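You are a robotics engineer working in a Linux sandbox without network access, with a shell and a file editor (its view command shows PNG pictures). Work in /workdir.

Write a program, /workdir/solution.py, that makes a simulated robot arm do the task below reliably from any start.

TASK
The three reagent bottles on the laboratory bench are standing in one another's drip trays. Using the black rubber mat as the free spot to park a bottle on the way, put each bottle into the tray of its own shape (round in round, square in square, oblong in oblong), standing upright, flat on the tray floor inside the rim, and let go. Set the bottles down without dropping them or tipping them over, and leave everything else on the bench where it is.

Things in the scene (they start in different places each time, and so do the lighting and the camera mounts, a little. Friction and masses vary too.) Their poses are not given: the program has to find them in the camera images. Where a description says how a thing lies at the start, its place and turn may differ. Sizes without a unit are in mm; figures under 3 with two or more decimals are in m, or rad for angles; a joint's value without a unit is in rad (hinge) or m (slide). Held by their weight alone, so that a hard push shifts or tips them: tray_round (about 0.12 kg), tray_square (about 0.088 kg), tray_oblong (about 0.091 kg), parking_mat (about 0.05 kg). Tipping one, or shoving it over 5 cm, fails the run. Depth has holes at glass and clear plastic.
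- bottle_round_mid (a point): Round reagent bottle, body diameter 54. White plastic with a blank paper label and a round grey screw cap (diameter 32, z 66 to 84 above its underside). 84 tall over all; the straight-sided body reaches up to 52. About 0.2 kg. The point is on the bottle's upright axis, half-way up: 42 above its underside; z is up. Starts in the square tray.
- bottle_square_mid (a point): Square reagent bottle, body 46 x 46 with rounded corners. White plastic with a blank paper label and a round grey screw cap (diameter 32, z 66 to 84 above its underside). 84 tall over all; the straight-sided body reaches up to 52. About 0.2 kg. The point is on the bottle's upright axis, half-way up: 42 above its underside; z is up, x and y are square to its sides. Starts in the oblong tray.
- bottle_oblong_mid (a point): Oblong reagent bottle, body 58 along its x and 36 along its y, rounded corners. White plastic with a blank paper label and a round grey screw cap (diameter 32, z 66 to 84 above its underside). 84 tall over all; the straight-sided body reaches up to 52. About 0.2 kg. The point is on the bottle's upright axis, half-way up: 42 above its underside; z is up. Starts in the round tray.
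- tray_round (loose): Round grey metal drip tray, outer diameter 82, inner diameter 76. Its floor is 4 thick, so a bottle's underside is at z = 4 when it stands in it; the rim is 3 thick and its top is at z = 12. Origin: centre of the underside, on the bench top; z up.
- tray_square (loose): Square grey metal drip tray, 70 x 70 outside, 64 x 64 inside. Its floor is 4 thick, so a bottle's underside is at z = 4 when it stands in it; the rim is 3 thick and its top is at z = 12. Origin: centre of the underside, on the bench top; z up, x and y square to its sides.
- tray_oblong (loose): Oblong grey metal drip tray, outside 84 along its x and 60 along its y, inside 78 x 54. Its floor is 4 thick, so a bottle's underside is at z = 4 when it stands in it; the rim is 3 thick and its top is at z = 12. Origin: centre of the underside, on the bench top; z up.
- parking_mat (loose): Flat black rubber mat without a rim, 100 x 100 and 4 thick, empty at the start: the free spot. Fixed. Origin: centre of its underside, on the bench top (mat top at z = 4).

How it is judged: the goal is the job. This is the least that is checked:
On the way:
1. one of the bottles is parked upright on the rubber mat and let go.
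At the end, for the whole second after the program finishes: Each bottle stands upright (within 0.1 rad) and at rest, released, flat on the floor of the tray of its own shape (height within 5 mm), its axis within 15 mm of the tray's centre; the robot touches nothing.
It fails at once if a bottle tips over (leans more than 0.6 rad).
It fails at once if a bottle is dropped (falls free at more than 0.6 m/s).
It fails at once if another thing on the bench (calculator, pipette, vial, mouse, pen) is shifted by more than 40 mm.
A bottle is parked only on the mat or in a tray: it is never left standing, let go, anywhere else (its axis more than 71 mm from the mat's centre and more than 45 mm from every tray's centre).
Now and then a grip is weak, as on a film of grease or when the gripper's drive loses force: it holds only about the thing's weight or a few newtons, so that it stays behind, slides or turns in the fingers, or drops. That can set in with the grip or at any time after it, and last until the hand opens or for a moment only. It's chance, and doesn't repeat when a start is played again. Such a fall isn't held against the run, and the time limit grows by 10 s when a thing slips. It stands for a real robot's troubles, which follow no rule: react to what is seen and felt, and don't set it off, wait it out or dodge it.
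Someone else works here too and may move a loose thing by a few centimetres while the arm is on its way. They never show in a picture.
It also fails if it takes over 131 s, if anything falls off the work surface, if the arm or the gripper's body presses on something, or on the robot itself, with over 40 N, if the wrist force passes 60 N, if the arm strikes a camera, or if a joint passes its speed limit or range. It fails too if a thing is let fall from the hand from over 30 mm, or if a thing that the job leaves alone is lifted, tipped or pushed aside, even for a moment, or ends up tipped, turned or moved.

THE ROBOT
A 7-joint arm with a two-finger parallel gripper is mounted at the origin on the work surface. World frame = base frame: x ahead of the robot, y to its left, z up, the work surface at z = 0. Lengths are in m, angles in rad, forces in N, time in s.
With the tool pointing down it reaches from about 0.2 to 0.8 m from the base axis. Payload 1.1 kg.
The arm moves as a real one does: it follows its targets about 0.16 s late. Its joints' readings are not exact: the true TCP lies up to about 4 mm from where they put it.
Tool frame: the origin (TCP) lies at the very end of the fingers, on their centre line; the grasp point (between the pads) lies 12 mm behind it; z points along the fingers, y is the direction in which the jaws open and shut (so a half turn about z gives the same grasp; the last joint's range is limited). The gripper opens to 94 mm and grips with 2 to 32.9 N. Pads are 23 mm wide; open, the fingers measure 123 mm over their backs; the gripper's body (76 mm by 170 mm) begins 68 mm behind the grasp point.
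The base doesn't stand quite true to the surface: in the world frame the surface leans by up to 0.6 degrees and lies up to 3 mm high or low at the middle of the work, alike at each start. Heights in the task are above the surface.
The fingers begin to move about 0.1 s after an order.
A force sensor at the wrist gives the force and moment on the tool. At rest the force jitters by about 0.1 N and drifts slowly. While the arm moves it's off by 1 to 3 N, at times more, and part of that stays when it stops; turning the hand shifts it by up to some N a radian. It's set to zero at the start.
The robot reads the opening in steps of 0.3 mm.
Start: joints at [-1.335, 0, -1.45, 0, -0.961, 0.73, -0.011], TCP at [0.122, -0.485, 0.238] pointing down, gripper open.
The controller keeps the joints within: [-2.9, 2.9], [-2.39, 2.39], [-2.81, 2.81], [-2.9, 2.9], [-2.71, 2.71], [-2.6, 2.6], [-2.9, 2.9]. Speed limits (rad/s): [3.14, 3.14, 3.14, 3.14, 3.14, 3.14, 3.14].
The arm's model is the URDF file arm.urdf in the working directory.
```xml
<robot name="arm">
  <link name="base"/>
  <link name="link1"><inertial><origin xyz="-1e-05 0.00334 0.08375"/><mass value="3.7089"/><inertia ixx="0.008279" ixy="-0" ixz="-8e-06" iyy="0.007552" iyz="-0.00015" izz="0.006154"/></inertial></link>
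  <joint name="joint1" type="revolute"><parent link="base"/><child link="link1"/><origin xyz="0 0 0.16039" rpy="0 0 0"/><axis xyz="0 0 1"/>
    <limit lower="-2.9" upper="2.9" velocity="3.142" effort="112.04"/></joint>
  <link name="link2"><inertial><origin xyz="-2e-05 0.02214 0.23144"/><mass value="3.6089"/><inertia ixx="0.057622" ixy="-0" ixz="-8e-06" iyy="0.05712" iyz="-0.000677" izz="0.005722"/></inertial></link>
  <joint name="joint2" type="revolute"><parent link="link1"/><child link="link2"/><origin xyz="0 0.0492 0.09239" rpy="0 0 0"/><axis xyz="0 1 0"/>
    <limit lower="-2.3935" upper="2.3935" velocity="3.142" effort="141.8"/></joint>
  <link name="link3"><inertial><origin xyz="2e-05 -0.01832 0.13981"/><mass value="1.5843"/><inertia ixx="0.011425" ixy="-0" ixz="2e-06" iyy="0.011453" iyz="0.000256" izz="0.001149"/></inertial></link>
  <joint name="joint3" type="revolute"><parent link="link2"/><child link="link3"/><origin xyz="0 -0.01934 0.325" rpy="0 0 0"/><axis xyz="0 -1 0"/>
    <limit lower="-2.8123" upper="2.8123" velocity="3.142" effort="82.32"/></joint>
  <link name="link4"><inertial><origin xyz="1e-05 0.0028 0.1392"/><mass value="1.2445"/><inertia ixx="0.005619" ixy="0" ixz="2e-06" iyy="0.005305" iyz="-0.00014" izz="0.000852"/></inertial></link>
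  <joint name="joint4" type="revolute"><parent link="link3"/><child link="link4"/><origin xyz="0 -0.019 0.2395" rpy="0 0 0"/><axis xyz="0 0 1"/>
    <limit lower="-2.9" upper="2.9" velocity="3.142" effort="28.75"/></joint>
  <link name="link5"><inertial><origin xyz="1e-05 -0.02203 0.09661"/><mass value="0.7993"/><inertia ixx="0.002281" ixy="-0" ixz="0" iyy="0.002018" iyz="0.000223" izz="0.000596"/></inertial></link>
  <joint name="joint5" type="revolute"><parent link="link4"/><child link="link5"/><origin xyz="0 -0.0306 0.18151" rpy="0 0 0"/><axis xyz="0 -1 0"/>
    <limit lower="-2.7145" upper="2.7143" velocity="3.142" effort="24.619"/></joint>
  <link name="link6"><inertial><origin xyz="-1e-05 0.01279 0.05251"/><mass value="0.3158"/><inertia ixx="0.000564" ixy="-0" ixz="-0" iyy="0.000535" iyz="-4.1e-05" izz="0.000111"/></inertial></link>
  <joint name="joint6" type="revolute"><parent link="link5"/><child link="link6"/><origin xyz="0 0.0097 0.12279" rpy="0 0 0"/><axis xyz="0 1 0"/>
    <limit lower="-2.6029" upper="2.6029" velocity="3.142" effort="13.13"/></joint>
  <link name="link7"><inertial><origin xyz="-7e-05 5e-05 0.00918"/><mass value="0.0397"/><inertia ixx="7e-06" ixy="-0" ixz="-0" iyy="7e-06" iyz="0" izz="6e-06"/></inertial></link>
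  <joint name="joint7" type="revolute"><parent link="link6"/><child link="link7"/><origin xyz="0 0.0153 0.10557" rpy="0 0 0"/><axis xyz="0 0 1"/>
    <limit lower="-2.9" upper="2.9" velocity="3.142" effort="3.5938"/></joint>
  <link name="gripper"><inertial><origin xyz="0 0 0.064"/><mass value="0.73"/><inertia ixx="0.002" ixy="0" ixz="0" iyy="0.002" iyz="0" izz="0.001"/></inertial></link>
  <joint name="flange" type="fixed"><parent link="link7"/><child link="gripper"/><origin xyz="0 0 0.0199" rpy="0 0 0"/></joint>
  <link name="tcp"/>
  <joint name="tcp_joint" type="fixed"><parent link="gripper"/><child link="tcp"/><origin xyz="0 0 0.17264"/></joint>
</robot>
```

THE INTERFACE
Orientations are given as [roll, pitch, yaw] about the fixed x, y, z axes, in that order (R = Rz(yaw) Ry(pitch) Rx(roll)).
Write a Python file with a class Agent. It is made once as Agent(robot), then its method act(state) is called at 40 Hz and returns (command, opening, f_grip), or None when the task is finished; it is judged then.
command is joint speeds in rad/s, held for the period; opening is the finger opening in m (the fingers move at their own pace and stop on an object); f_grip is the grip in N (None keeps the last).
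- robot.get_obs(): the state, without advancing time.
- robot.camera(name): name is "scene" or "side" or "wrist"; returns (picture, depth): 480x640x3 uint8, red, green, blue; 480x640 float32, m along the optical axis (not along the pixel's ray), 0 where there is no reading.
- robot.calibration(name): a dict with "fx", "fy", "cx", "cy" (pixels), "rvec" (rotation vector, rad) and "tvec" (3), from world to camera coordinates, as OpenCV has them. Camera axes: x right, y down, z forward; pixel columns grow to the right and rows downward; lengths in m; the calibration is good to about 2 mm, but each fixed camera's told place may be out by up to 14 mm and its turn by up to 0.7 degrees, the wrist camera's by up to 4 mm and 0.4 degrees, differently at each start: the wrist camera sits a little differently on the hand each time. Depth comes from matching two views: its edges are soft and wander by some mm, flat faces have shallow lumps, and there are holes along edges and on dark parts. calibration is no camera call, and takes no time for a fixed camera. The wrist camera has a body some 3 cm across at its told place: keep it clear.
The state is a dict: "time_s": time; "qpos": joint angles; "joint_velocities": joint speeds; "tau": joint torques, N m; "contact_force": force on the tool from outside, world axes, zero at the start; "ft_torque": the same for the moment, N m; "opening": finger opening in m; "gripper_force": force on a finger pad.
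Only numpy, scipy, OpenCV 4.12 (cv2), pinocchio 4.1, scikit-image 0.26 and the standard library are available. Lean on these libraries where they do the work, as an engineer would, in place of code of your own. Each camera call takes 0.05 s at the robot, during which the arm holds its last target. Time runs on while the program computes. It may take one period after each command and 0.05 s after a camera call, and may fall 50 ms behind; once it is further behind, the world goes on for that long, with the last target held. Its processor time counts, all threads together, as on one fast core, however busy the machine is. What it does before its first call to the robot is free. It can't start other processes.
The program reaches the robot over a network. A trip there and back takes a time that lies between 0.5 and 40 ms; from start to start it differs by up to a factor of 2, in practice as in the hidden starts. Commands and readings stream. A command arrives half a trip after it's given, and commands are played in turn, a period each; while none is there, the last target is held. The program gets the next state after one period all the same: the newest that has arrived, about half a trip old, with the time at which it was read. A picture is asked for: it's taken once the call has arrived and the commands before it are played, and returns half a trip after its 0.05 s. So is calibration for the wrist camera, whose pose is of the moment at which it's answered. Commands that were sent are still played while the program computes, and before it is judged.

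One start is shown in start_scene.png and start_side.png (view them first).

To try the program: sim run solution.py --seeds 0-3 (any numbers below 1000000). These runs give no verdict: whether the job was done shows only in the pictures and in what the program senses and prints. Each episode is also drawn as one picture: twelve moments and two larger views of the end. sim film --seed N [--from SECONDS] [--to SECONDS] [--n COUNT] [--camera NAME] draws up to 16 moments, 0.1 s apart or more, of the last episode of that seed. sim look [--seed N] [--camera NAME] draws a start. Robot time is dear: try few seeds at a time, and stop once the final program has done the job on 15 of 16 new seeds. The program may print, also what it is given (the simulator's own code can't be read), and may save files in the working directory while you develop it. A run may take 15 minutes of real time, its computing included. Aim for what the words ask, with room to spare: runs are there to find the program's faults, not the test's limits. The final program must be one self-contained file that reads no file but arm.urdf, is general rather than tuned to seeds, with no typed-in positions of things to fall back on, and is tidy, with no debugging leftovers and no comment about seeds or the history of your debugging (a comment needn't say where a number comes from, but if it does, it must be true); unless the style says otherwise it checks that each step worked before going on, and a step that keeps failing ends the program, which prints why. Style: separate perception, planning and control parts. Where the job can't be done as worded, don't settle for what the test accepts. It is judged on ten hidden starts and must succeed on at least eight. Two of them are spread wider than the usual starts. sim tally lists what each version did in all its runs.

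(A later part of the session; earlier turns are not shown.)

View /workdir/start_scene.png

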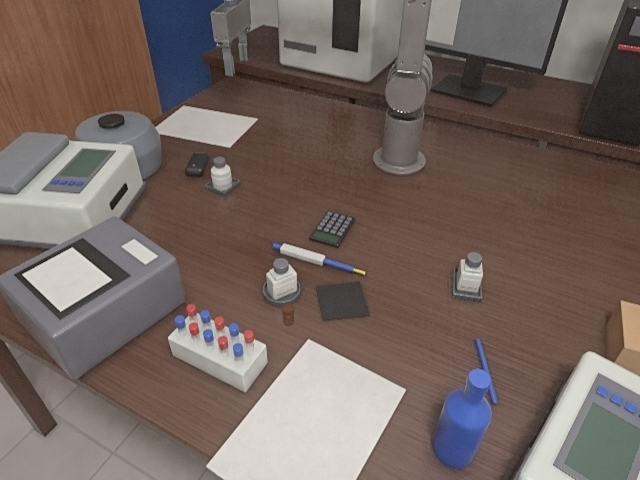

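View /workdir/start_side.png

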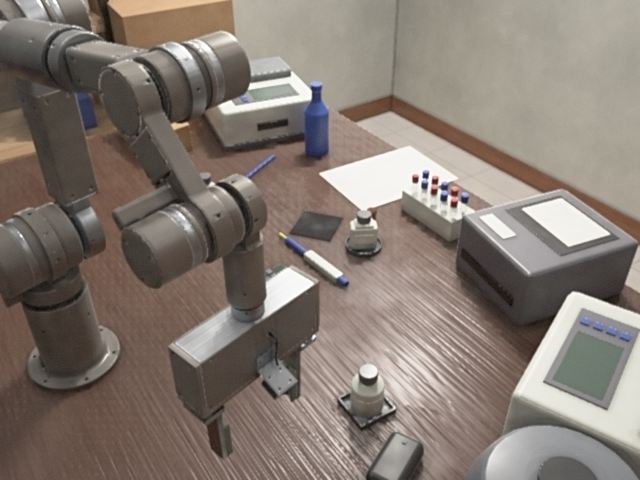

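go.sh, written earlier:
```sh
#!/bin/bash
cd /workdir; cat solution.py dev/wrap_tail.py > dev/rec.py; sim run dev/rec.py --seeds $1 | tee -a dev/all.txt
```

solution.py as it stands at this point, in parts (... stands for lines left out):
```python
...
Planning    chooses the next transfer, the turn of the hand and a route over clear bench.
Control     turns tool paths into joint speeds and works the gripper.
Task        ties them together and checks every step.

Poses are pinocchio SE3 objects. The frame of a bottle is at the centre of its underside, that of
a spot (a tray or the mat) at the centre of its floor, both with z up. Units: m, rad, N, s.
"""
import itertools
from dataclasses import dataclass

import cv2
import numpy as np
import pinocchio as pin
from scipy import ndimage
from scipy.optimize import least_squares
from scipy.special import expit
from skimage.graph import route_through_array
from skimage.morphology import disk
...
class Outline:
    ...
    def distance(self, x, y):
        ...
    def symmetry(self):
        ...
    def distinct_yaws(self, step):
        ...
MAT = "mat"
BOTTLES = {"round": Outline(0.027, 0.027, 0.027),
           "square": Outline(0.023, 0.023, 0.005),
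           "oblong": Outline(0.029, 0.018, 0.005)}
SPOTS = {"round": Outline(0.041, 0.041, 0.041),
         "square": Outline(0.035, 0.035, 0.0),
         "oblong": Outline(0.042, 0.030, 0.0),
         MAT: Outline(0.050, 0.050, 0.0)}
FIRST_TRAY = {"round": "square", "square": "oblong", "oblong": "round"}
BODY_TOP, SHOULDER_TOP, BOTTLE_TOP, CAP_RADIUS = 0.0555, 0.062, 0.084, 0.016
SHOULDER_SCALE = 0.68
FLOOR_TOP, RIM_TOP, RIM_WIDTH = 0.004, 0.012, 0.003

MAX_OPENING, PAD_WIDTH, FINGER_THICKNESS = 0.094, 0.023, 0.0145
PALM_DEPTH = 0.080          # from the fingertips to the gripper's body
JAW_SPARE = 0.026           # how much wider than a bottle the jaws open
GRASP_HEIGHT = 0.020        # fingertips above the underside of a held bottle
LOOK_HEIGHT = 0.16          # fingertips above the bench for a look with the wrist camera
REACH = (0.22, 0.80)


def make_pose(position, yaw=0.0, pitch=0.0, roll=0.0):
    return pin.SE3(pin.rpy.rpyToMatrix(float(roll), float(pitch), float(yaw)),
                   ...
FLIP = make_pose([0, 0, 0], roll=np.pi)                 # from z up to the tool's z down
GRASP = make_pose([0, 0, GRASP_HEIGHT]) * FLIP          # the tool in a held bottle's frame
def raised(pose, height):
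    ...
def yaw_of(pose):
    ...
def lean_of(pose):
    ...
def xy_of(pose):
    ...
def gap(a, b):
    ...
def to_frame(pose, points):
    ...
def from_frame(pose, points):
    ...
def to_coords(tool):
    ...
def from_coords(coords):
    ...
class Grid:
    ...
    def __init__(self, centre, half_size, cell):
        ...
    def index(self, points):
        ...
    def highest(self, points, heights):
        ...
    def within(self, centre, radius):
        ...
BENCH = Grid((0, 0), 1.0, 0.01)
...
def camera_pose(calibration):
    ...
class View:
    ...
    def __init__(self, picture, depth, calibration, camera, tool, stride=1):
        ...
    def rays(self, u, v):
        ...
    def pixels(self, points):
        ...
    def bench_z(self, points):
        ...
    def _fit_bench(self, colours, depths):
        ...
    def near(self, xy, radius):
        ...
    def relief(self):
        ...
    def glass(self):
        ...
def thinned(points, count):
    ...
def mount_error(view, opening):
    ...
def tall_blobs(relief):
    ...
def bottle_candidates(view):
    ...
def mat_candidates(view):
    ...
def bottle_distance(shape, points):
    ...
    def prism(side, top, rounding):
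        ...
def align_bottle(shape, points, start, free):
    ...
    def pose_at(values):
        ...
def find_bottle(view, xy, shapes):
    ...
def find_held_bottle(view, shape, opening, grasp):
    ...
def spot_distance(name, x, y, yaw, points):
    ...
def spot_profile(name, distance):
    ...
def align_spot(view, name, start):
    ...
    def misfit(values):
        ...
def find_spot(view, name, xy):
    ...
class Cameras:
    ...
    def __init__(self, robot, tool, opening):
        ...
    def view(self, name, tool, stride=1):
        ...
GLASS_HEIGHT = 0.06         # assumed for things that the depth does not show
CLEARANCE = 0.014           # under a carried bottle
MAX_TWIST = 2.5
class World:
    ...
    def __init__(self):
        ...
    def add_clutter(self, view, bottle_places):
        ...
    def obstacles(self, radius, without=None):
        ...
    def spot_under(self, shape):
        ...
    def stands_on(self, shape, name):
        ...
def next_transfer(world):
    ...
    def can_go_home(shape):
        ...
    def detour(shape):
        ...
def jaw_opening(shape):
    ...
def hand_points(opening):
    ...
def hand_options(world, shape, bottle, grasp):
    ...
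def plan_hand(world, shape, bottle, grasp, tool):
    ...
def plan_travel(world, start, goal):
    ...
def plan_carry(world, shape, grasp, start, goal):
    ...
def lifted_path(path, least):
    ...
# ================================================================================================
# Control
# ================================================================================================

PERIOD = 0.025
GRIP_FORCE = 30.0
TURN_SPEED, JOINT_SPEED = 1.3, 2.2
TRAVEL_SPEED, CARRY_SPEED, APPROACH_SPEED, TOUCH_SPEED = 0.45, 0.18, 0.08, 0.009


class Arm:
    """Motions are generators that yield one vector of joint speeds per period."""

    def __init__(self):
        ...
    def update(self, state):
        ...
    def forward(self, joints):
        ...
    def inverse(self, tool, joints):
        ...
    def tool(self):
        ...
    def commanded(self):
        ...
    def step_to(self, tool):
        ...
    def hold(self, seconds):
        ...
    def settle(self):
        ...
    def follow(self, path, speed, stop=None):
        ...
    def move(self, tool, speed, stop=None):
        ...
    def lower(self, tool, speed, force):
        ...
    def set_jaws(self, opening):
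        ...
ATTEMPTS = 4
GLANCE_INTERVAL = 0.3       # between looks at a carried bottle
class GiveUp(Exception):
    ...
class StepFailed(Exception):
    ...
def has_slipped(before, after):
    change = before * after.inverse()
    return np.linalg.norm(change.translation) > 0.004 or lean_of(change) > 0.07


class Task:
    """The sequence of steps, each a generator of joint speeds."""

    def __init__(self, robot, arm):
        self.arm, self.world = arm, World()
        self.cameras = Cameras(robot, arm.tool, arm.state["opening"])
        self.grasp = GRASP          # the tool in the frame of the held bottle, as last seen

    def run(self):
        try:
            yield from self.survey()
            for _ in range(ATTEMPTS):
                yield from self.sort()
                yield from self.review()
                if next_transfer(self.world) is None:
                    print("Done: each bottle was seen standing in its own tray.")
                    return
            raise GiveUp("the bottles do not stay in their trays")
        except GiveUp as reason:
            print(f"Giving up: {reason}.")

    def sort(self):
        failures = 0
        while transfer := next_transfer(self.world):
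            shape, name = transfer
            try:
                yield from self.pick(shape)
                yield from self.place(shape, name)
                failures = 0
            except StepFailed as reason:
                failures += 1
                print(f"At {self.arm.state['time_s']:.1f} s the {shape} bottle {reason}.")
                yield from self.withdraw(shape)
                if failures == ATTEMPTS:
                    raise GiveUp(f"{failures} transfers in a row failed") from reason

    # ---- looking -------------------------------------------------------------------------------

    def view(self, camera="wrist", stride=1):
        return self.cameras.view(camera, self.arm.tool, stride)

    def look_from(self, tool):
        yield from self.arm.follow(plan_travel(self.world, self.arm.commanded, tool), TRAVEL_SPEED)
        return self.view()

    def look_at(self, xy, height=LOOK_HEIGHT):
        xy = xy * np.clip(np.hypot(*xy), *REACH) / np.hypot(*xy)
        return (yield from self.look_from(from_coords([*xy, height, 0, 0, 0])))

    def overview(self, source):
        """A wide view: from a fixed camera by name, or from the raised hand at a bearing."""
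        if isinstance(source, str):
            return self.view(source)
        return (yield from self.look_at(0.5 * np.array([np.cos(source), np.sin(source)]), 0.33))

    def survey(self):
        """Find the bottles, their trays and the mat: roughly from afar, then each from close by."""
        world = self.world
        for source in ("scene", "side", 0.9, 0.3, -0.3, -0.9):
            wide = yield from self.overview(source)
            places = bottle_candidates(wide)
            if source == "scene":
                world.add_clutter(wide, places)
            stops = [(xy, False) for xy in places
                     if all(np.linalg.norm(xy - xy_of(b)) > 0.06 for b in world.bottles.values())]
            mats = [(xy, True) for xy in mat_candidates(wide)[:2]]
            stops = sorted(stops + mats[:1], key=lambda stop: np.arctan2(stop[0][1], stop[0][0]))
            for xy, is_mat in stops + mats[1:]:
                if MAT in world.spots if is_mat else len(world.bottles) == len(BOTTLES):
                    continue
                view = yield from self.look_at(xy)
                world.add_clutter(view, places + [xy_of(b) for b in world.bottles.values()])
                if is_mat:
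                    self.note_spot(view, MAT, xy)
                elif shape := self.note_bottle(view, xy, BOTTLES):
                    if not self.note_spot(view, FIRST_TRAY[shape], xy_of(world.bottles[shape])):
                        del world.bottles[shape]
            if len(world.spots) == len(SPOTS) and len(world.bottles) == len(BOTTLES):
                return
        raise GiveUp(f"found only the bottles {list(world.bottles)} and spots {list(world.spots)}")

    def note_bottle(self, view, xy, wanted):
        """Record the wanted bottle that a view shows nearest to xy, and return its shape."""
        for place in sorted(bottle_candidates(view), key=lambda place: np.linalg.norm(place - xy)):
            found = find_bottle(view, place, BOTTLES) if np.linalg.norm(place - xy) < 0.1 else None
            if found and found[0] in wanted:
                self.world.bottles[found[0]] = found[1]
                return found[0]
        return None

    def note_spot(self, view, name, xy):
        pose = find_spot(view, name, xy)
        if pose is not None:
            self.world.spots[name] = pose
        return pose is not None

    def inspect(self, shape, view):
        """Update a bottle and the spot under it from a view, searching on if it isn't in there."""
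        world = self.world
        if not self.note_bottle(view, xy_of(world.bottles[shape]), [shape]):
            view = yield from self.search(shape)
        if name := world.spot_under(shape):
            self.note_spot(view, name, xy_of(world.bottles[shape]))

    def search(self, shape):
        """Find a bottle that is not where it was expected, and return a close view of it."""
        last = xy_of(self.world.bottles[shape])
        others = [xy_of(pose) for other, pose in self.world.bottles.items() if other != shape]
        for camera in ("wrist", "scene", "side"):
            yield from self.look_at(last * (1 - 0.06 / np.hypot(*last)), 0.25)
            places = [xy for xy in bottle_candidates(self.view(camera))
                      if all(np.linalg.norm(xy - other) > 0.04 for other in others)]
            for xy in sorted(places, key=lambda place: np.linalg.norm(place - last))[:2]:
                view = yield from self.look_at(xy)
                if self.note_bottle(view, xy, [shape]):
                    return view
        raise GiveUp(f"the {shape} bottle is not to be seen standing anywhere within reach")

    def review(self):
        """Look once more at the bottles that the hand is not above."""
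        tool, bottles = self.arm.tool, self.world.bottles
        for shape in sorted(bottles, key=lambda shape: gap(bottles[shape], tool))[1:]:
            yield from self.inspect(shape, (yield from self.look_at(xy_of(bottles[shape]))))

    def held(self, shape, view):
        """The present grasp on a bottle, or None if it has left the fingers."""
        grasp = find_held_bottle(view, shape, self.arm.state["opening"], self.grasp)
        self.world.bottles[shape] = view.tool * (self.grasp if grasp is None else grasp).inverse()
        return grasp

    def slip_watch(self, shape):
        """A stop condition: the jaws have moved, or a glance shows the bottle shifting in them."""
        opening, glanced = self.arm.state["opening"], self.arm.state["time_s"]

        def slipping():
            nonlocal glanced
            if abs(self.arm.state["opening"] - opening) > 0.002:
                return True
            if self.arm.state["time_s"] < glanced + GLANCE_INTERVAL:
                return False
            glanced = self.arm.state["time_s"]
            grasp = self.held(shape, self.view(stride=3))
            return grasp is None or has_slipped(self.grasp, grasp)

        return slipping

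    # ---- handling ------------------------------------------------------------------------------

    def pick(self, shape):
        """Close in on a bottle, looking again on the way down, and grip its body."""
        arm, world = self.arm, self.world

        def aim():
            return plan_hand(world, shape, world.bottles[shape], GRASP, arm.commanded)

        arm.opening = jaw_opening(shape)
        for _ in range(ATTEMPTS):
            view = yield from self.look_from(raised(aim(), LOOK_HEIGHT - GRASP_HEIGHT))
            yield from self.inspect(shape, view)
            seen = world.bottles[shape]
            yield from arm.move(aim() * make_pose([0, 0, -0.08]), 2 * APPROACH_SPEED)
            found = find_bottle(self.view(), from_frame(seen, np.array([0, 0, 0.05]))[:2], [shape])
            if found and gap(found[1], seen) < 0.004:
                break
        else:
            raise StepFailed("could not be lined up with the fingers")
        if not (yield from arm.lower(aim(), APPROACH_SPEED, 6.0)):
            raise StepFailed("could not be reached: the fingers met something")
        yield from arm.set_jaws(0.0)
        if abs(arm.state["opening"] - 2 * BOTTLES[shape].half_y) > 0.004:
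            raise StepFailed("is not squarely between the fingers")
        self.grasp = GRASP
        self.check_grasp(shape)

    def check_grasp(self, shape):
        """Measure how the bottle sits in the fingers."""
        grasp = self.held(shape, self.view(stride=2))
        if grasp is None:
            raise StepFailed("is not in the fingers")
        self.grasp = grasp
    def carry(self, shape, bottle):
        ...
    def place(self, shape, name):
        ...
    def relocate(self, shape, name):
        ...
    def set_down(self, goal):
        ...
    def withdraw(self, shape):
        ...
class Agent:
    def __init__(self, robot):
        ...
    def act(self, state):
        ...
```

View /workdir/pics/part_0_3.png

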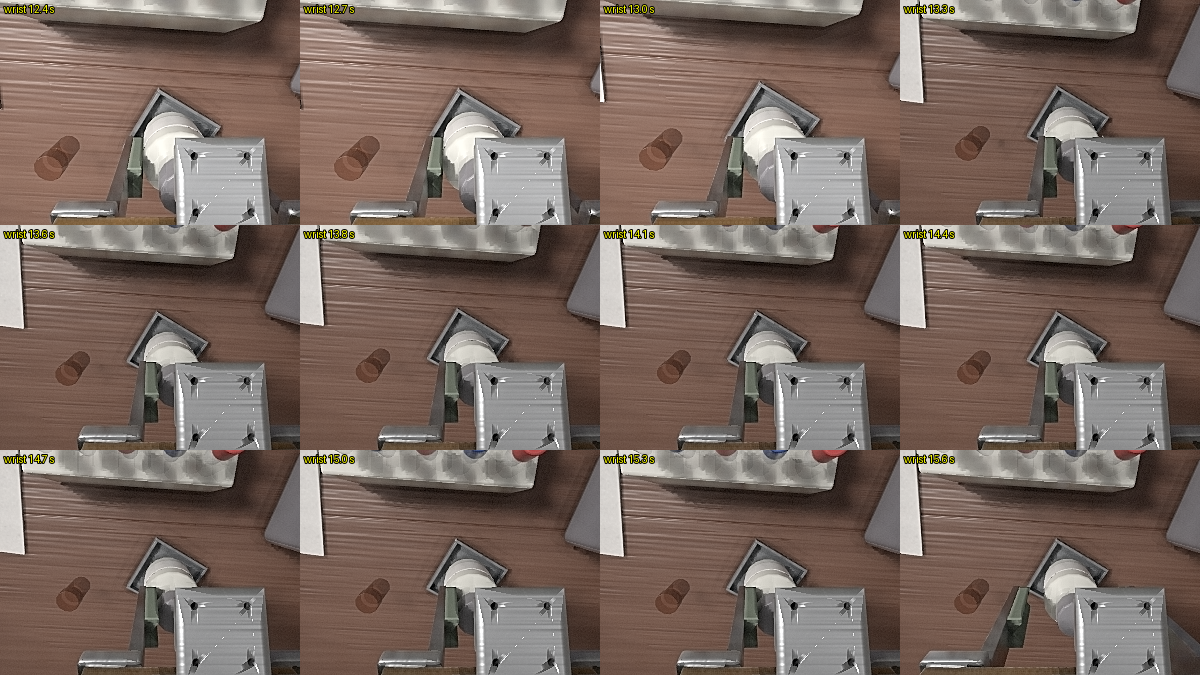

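```bash
cd /workdir; rm data/r_*; python3 - <<'E'
s=open('solution.py').read()
a=s.index('    def slip_watch'); b=s.index('    # ---- handling')
s=s[:a]+'''    def slip_watch(self, shape):
        """A stop condition: the grip is felt to give, or a glance shows the bottle shifting in it.

        Glances are taken at intervals, and at once when the hand feels lighter."""
        start, loads = self.arm.state, deque(maxlen=16)
        glanced = start["time_s"]

        def slipping():
            nonlocal glanced
            state = self.arm.state
            if (abs(state["opening"] - start["opening"]) > 0.0015
                    or state["gripper_force"] < 0.7 * start["gripper_force"]):
                return True
            loads.append(-state["contact_force"][2])
            lighter = np.median(loads) - np.mean(list(loads)[-2:]) > 0.9
            if state["time_s"] < glanced + (0.1 if lighter else GLANCE_INTERVAL):
                return False
            glanced = state["time_s"]
            grasp = self.held(shape, self.view(stride=3))
            return grasp is None or has_slipped(self.grasp, grasp)

        return slipping

'''+s[b:]
s=s.replace("import itertools\n","import itertools\nfrom collections import deque\n")
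s=s.replace('''        self.grasp = GRASP
        self.check_grasp(shape)

''','''        self.grasp = GRASP
        self.check_grasp(shape)
        gripped, grasp = arm.commanded, self.grasp
        yield from arm.move(raised(gripped, 0.012), LIFT_SPEED)
        self.check_grasp(shape)
        if has_slipped(grasp, self.grasp) or arm.state["gripper_force"] < 0.7 * GRIP_FORCE:
            yield from self.set_down(gripped * grasp.inverse() * self.grasp)
            raise StepFailed("is held too weakly to be carried")

''')
s=s.replace("looking again on the way down, and grip its body.","looking again on the way down, grip its body and lift it a little.")
s=s.replace('''TRAVEL_SPEED, CARRY_SPEED, APPROACH_SPEED, TOUCH_SPEED = 0.45, 0.18, 0.08, 0.009''','''TRAVEL_SPEED, CARRY_SPEED, APPROACH_SPEED, LIFT_SPEED, TOUCH_SPEED = 0.45, 0.14, 0.08, 0.03, 0.009''')
s=s.replace("GRASP_HEIGHT = 0.020","GRASP_HEIGHT = 0.017")
s=s.replace("make_pose([0, 0, -0.08]), 2","make_pose([0, 0, -0.083]), 2")
open('solution.py','w').write(s)
E
dev/go.sh 5-10
```

```text
seed 5: ran (86.77 s, 1.84 s of it while the program computed)
  peaks (forces smoothed over 0.04 s; joint_speed as a share of its limit): {'wrist_N': 9.38, 'joint_speed': 0.41}
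  printed:
    /workdir/data/r_1799188475879918064
      6.38 pick square
      8.64    seen square [ 512. -266.    3.] on oblong [ 0.3 -0.7 -0. ] yaw -1.626 lean 0.000
     11.76    grasp [-0.9  0.  17.5] yaw 0.000 lean 0.014 0.0459 29.9
     12.61    grasp [-1.1  0.  17.5] yaw 0.000 lean 0.006 0.0459 29.9
     12.61 place square mat
     15.47    grasp [-1.   0.  17.5] yaw 0.000 lean 0.011 0.0459 29.9
     19.81    seen square [ 532. -116.    4.] on mat [ 0.4 -1.4  0.1] yaw 0.008 lean 0.000
     19.81 pick oblong
     22.33    seen oblong [661.  57.   4.] on round [ 0.  -2.1  0.1] yaw 2.153 lean 0.000
     25.38    grasp [-0.1  0.  17.5] yaw 0.000 lean 0.001 0.0358 30.0
     26.23    grasp [ 0.4  0.  26.8] yaw 0.000 lean 0.008 0.0361 5.8
    At 27.8 s the oblong bottle is held too weakly to be carried.
     29.48    seen oblong [663.  59.   3.] on round [ 2.4 -0.3  0. ] yaw 2.147 lean 0.000
     29.48 pick oblong
     30.47 search oblong
     33.38    seen oblong [663.  58.   4.] on round [ 2.5 -1.   0.1] yaw 1.593 lean 0.000
     37.12    grasp [-1.8  0.  17.7] yaw 0.000 lean 0.002 0.0358 30.0
     37.98    grasp [-1.8  0.  17.6] yaw 0.000 lean 0.004 0.0358 30.0
     37.98 place oblong oblong
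     43.74    grasp [-1.8  0.  17.7] yaw 0.000 lean 0.002 0.0358 30.0
     48.02    seen oblong [ 513. -268.    3.] on oblong [-0.8  0.8  0.1] yaw 0.007 lean 0.000
     48.02 pick round
     50.35    seen round [477. 249.   5.] on square [-3.  -2.1 -0. ] yaw 0.166 lean 0.000
     53.59    grasp [-0.8  0.  17.5] yaw 0.000 lean 0.016 0.053 30.0
     54.44    grasp [-0.8  0.  17.5] yaw 0.000 lean 0.013 0.053 30.0
     54.44 place round round
     59.08    grasp [-0.8  0.  17.6] yaw 0.000 lean 0.016 0.053 30.0
     64.73    seen round [661.  57.   4.] on round [-2.1 -1.8  0.1] yaw -0.793 lean 0.000
     64.73 pick square
     67.88    seen square [ 532. -116.    3.] on mat [ 0.6 -1.   0. ] yaw 0.025 lean 0.000
     70.96    grasp [-0.5  0.  17.5] yaw 0.000 lean 0.012 0.0459 30.0
     71.81    grasp [-0.6  0.  17.4] yaw 0.000 lean 0.008 0.0459 30.0
     71.81 place square square
     76.92    grasp [-0.5 -0.  17.4] yaw 0.000 lean 0.013 0.0459 30.0
     81.43    seen square [477. 255.   5.] on square [ 1.1 -0.2 -0.1] yaw 0.005 lean 0.000
     81.43 review
     83.53    seen round [659.  55.   4.] on round [-1.9 -1.5  0.2] yaw -1.411 lean 0.000
     85.23    seen oblong [ 513. -267.    3.] on oblong [-0.7  1.   0.1] yaw 0.006 lean 0.000
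    Done: each bottle was seen standing in its own tray.
seed 6: ran (81.9 s, 2.04 s of it while the program computed)
  peaks (forces smoothed over 0.04 s; joint_speed as a share of its limit): {'wrist_N': 8.7, 'joint_speed': 0.36}
  printed:
    /workdir/data/r_1799188475949278844
      6.49 pick round
      7.95    seen round [432. 276.  10.] on square [-0.8  2.   0. ] yaw -0.638 lean 0.000
     11.31    grasp [ 0.1  0.  17.7] yaw 0.000 lean 0.018 0.0533 30.0
     12.36    grasp [ 0.2 -0.  18.9] yaw 0.000 lean 0.015 0.053 19.2
    At 14.5 s the round bottle is held too weakly to be carried.
     16.33    seen round [432. 278.  10.] on square [ 0.5  1.6 -0.1] yaw -0.830 lean 0.000
     16.33 pick round
     17.58    seen round [432. 277.  10.] on square [ 0.3  1.8 -0. ] yaw -1.008 lean 0.000
     20.75    grasp [ 0.8 -0.  17.7] yaw 0.000 lean 0.020 0.0533 30.0
     21.77    grasp [ 0.6  0.  17.6] yaw 0.000 lean 0.014 0.0533 30.0
     21.77 place round mat
     27.86    grasp [ 0.6 -0.  17.8] yaw 0.000 lean 0.014 0.0533 30.0
     32.29    seen round [ 476. -194.    8.] on mat [ 0.1 -0.4 -0. ] yaw 0.189 lean 0.000
     32.29 pick square
     34.54    seen square [636. 174.   9.] on oblong [-0.9  0.  -0.2] yaw -0.014 lean 0.000
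     37.65    grasp [-0.5  0.  17.5] yaw 0.000 lean 0.017 0.0459 29.9
     38.50    grasp [-0.5  0.  17.6] yaw 0.000 lean 0.015 0.0459 29.9
     38.50 place square square
     42.17    grasp [-0.5  0.  17.6] yaw 0.000 lean 0.014 0.0459 29.9
     46.62    seen square [434. 277.  10.] on square [ 0.5 -0.5 -0.2] yaw 0.003 lean 0.000
     46.62 pick oblong
     48.52    seen oblong [632. -21.   8.] on round [ 0.2 -1.2  0.1] yaw 1.386 lean 0.000
     51.57    grasp [ 0.6  0.  17.7] yaw 0.000 lean 0.005 0.0358 30.0
     52.44    grasp [ 0.5 -0.  17.7] yaw 0.000 lean 0.003 0.0358 30.0
     52.44 place oblong oblong
     56.16    grasp [ 0.6 -0.  17.7] yaw 0.000 lean 0.006 0.0358 30.0
     60.59 search oblong
     62.89    seen oblong [638. 175.   9.] on oblong [ 1.1 -0.3 -0.1] yaw -0.007 lean 0.000
     62.89 pick round
     64.80    seen round [ 475. -194.    8.] on mat [ 0.3 -0.2 -0.1] yaw -0.511 lean 0.000
     67.91    grasp [-0.4  0.  17.5] yaw 0.000 lean 0.023 0.0533 30.0
     68.96    grasp [-0.5 -0.  17.5] yaw 0.000 lean 0.018 0.0533 30.0
     68.96 place round round
     72.35    grasp [-0.5 -0.  17.5] yaw 0.000 lean 0.016 0.0533 30.0
     77.03    seen round [631. -21.   8.] on round [ 0.3 -0.5 -0.1] yaw -0.064 lean 0.000
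     77.03 review
     78.89    seen oblong [638. 174.   9.] on oblong [ 1.2 -0.7 -0.1] yaw 0.018 lean 0.000
     80.42    seen square [434. 276.  10.] on square [1.2 0.2 0.1] yaw 0.014 lean 0.000
    Done: each bottle was seen standing in its own tray.
seed 7: ran (72.07 s, 1.85 s of it while the program computed)
  peaks (forces smoothed over 0.04 s; joint_speed as a share of its limit): {'wrist_N': 8.39, 'joint_speed': 0.37}
  printed:
    /workdir/data/r_1799188475935501314
      6.62 pick round
      8.34    seen round [563. 331.   8.] on square [ 0.5 -3.1 -0.2] yaw 0.129 lean 0.000
     11.75    grasp [ 0.5  0.  18. ] yaw 0.000 lean 0.014 0.053 30.0
     12.61    grasp [ 0.2  0.  18.1] yaw 0.000 lean 0.003 0.053 30.0
     12.61 place round mat
     17.03    grasp [ 0.2  0.  18.1] yaw 0.000 lean 0.003 0.053 30.0
     21.29    seen round [602.  58.   7.] on mat [ 0.5 -0.1  0. ] yaw 0.491 lean 0.000
     21.29 pick square
     23.28    seen square [ 504. -183.    7.] on oblong [ 0.7 -0.7 -0.4] yaw -1.560 lean 0.000
     26.45    grasp [ 0.4  0.  18.1] yaw 0.000 lean 0.001 0.0459 29.9
     27.32    grasp [ 0.4  0.  18. ] yaw 0.000 lean 0.003 0.0459 29.9
     27.32 place square square
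     33.64    grasp [ 0.3  0.  18. ] yaw 0.000 lean 0.008 0.0459 29.9
     38.17    seen square [562. 332.   8.] on square [ 1.  -0.4 -0.2] yaw -0.011 lean 0.000
     38.17 pick oblong
     40.64    seen oblong [ 664. -192.    6.] on round [ 1.3  0.7 -0.1] yaw 1.436 lean 0.000
     43.65    grasp [ 0.3  0.  18. ] yaw 0.000 lean 0.001 0.0358 29.9
     44.73    grasp [ 0.4  0.  18. ] yaw 0.000 lean 0.002 0.0358 29.9
     44.73 place oblong oblong
     48.30    grasp [ 0.4 -0.  18. ] yaw 0.000 lean 0.002 0.0358 29.9
     52.78    seen oblong [ 503. -186.    7.] on oblong [-1.2  0.3 -0.1] yaw 0.006 lean 0.000
     52.78 pick round
     54.45    seen round [601.  57.   7.] on mat [ 0.5 -0.7  0. ] yaw 1.070 lean 0.000
     57.54    grasp [-0.2  0.  18. ] yaw 0.000 lean 0.013 0.0533 30.0
     58.39    grasp [-0.3  0.  18. ] yaw 0.000 lean 0.009 0.0533 30.0
     58.39 place round round
     62.17    grasp [-0.2  0.  18.2] yaw 0.000 lean 0.007 0.0533 30.0
     66.79    seen round [ 662. -196.    6.] on round [ 0.3 -0.3 -0.1] yaw -0.064 lean 0.000
     66.79 review
     68.26    seen oblong [ 503. -186.    7.] on oblong [-1.  -0.1 -0.1] yaw -0.011 lean 0.000
     70.59    seen square [563. 332.   8.] on square [ 1.1 -0.6 -0.3] yaw -0.005 lean 0.000
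    Done: each bottle was seen standing in its own tray.
seed 8: ran (76.0 s, 1.72 s of it while the program computed)
  peaks (forces smoothed over 0.04 s; joint_speed as a share of its limit): {'wrist_N': 8.46, 'joint_speed': 0.35}; upsets: ['parking_mat was moved 16 mm at 1.2 s']
  printed:
    /workdir/data/r_1799188475912879067
      6.28 pick oblong
      7.97    seen oblong [678. -35.   7.] on round [ 0.2  0.4 -0. ] yaw 2.916 lean 0.000
     11.01    grasp [-1.   0.  18.1] yaw 0.000 lean 0.005 0.0361 29.7
     11.86    grasp [-1. -0. 18.] yaw 0.000 lean 0.002 0.0361 29.7
     11.86 place oblong mat
     17.41    grasp [-1.1 -0.  18. ] yaw 0.000 lean 0.001 0.0361 29.7
     21.72    seen oblong [ 397. -319.    7.] on mat [-0.5 -0.5  0. ] yaw -0.029 lean 0.000
     21.72 pick round
     24.19    seen round [584. 222.   7.] on square [-1.1  1.  -0.2] yaw -2.501 lean 0.000
     27.84    grasp [-1.   0.  17.8] yaw 0.000 lean 0.023 0.0533 30.0
     28.69    grasp [-1.1 -0.  17.9] yaw 0.000 lean 0.016 0.0533 30.0
     28.69 place round round
     35.12    grasp [-1.  -0.  17.6] yaw 0.000 lean 0.019 0.0533 30.0
     39.91    seen round [679. -38.   6.] on round [-1.  -0.9 -0.2] yaw -1.378 lean 0.000
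     39.91 pick square
     41.33    seen square [566. 111.   7.] on oblong [ 0.2  0.5 -0.3] yaw -1.575 lean 0.000
     44.49    grasp [-0.3  0.  17.8] yaw 0.000 lean 0.003 0.0459 30.0
     45.37    grasp [-0.3  0.  17.7] yaw 0.000 lean 0.002 0.0459 30.0
     45.37 place square square
     48.62    grasp [-0.4 -0.  17.9] yaw 0.000 lean 0.003 0.0459 30.0
     54.13    seen square [589. 221.   7.] on square [ 0.4 -1.9 -0.2] yaw -1.567 lean 0.000
     54.13 pick oblong
     57.27    seen oblong [ 397. -318.    7.] on mat [-0.2 -0.7  0. ] yaw -0.011 lean 0.000
     60.38    grasp [-0.2  0.  18. ] yaw 0.000 lean 0.007 0.0358 30.0
     61.23    grasp [-0.3  0.  18. ] yaw 0.000 lean 0.001 0.0358 30.0
     61.23 place oblong oblong
     66.83    grasp [-0.3  0.  18. ] yaw 0.000 lean 0.000 0.0358 30.0
     71.36    seen oblong [565. 114.   7.] on oblong [-0.4 -0.5 -0.2] yaw 0.005 lean 0.000
     71.36 review
     73.00    seen square [587. 222.   7.] on square [ 0.2 -1.7 -0.2] yaw 0.008 lean 0.000
     74.59    seen round [678. -37.   6.] on round [-1.   0.7 -0.2] yaw -3.103 lean 0.000
    Done: each bottle was seen standing in its own tray.
seed 9: ran (83.41 s, 1.88 s of it while the program computed)
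  peaks (forces smoothed over 0.04 s; joint_speed as a share of its limit): {'wrist_N': 9.7, 'joint_speed': 0.35}; upsets: ['parking_mat was moved 22 mm at 2.6 s']
  printed:
    /workdir/data/r_1799188544271273841
      6.72 pick round
      8.09    seen round [541. 328.   7.] on square [ 2.6  2.8 -0.2] yaw -0.079 lean 0.000
     11.38    grasp [-1.4  0.  17.3] yaw 0.000 lean 0.030 0.0533 30.0
     12.23    grasp [-1.6 -0.  17.2] yaw 0.000 lean 0.029 0.0533 30.0
     12.23 place round mat
     18.62    grasp [-1.5 -0.  17.4] yaw 0.000 lean 0.026 0.0533 30.0
     23.25    seen round [ 481. -221.    6.] on mat [ 1.4 -0.   0. ] yaw 0.212 lean 0.000
     23.25 pick square
     25.45    seen square [623. 176.   6.] on oblong [-0.1  0.5  0. ] yaw -1.636 lean 0.000
     28.60    grasp [-0.8  0.  17.4] yaw 0.000 lean 0.012 0.0459 30.0
     29.45    grasp [-0.7  0.  17.5] yaw 0.000 lean 0.016 0.0459 30.0
     29.45 place square square
     32.70    grasp [-0.7  0.  17.6] yaw 0.000 lean 0.014 0.0459 30.0
     37.02    seen square [542. 325.   7.] on square [ 1.3 -0.7 -0.1] yaw -0.005 lean 0.000
     37.02 pick oblong
     40.02    seen oblong [ 532. -399.    6.] on round [-1.3 -0.6  0.1] yaw 2.281 lean 0.000
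     43.08    grasp [ 0.1  0.  17.5] yaw 0.000 lean 0.016 0.0361 16.9
     43.98    grasp [ 0.   0.  26.7] yaw 0.000 lean 0.014 0.0361 7.8
    At 45.8 s the oblong bottle is held too weakly to be carried.
     47.58    seen oblong [ 535. -400.    6.] on round [ 2.  -0.7  0.3] yaw 0.989 lean 0.000
     47.58 pick oblong
     48.67    seen oblong [ 535. -400.    6.] on round [ 2.1 -0.   0.3] yaw 1.202 lean 0.000
     51.69    grasp [-0.6  0.  17.6] yaw 0.000 lean 0.014 0.0358 30.0
     52.59    grasp [-0.6  0.  17.6] yaw 0.000 lean 0.011 0.0358 30.0
     52.59 place oblong oblong
     59.47    grasp [-0.7 -0.  17.5] yaw 0.000 lean 0.012 0.0358 30.0
     63.79    seen oblong [624. 177.   7.] on oblong [-0.3 -0.4  0.1] yaw 0.010 lean 0.000
     63.79 pick round
     66.72    seen round [ 480. -224.    6.] on mat [ 1.1 -0.5 -0. ] yaw -0.911 lean 0.000
     69.81    grasp [-0.7  0.  17.2] yaw 0.000 lean 0.029 0.0533 30.0
     70.66    grasp [-0.8  0.  17.3] yaw 0.000 lean 0.024 0.0533 30.0
     70.66 place round round
     73.71    grasp [-0.7  0.  17.3] yaw 0.000 lean 0.027 0.0533 30.0
     77.96    seen round [ 532. -403.    6.] on round [0.1 1.6 0. ] yaw 2.401 lean 0.000
     77.96 review
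     80.54    seen oblong [624. 176.   7.] on oblong [-0.7 -0.6  0.1] yaw -0.006 lean 0.000
     81.94    seen square [542. 325.   7.] on square [ 1.6 -0.8 -0.1] yaw -0.005 lean 0.000
    Done: each bottle was seen standing in its own tray.
seed 10: ran (78.48 s, 1.69 s of it while the program computed)
  peaks (forces smoothed over 0.04 s; joint_speed as a share of its limit): {'wrist_N': 9.5, 'joint_speed': 0.28}
  printed:
    /workdir/data/r_1799188554932074016
      6.73 pick round
      8.74    seen round [ 643. -100.    4.] on square [-1.6  2.8 -0.3] yaw -0.877 lean 0.000
     11.99    grasp [-0.1  0.  17.8] yaw 0.000 lean 0.032 0.0533 30.0
     12.85    grasp [-0.3  0.  18.1] yaw 0.000 lean 0.023 0.0533 30.0
     12.85 place round mat
     16.66    grasp [-0.3  0.  17.9] yaw 0.000 lean 0.025 0.0533 30.0
     21.12    seen round [596. 142.   4.] on mat [-0.2 -0.9 -0.2] yaw 0.375 lean 0.000
     21.12 pick square
     23.40 search square
     25.93    seen square [ 578. -399.    3.] on oblong [ 0.3 -0.7 -0.3] yaw -1.534 lean 0.000
     29.36    grasp [-2.  0. 18.] yaw 0.000 lean 0.012 0.0459 30.0
     30.21    grasp [-2.  0. 18.] yaw 0.000 lean 0.012 0.0459 30.0
     30.21 place square square
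     35.06    grasp [-2.   0.  17.8] yaw 0.000 lean 0.013 0.0459 30.0
     39.43    seen square [ 648. -100.    4.] on square [ 1.3 -0.8 -0.4] yaw 0.006 lean 0.000
     39.43 pick oblong
     41.58    seen oblong [386. 198.   5.] on round [ 1.4  0.3 -0. ] yaw -0.608 lean 0.000
     44.62    grasp [-1.2  0.  18. ] yaw 0.000 lean 0.014 0.0358 29.9
     45.64    grasp [-1.3  0.  18. ] yaw 0.000 lean 0.010 0.0358 29.9
     45.64 place oblong oblong
     54.30    grasp [-1.2 -0.  18. ] yaw 0.000 lean 0.011 0.0358 29.9
     58.88    seen oblong [ 579. -400.    3.] on oblong [-1.3 -0.4 -0.1] yaw -0.010 lean 0.000
     58.88 pick round
     61.19    seen round [596. 143.   4.] on mat [-0.7 -0.4 -0.1] yaw -1.022 lean 0.000
     64.34    grasp [-0.7  0.  18. ] yaw 0.000 lean 0.024 0.0533 30.0
     65.20    grasp [-0.7  0.  17.8] yaw 0.000 lean 0.024 0.0533 30.0
     65.20 place round round
     68.58    grasp [-0.8 -0.  18. ] yaw 0.000 lean 0.020 0.0533 30.0
     73.26    seen round [386. 198.   5.] on round [-0.6 -0.1 -0.2] yaw 3.000 lean 0.000
     73.26 review
     75.29    seen square [ 647. -100.    4.] on square [ 1.  -0.1 -0.1] yaw 0.023 lean 0.000
     76.92    seen oblong [ 579. -399.    3.] on oblong [-1.4 -0.6 -0. ] yaw -0.014 lean 0.000
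    Done: each bottle was seen standing in its own tray.
seed 5 drawn, picture: /workdir/pics/film_14_5.png
seed 6 drawn, picture: /workdir/pics/film_14_6.png
seed 7 drawn, picture: /workdir/pics/film_14_7.png
seed 8 drawn, picture: /workdir/pics/film_14_8.png
seed 9 drawn, picture: /workdir/pics/film_14_9.png
seed 10 drawn, picture: /workdir/pics/film_14_10.png
6 run
```

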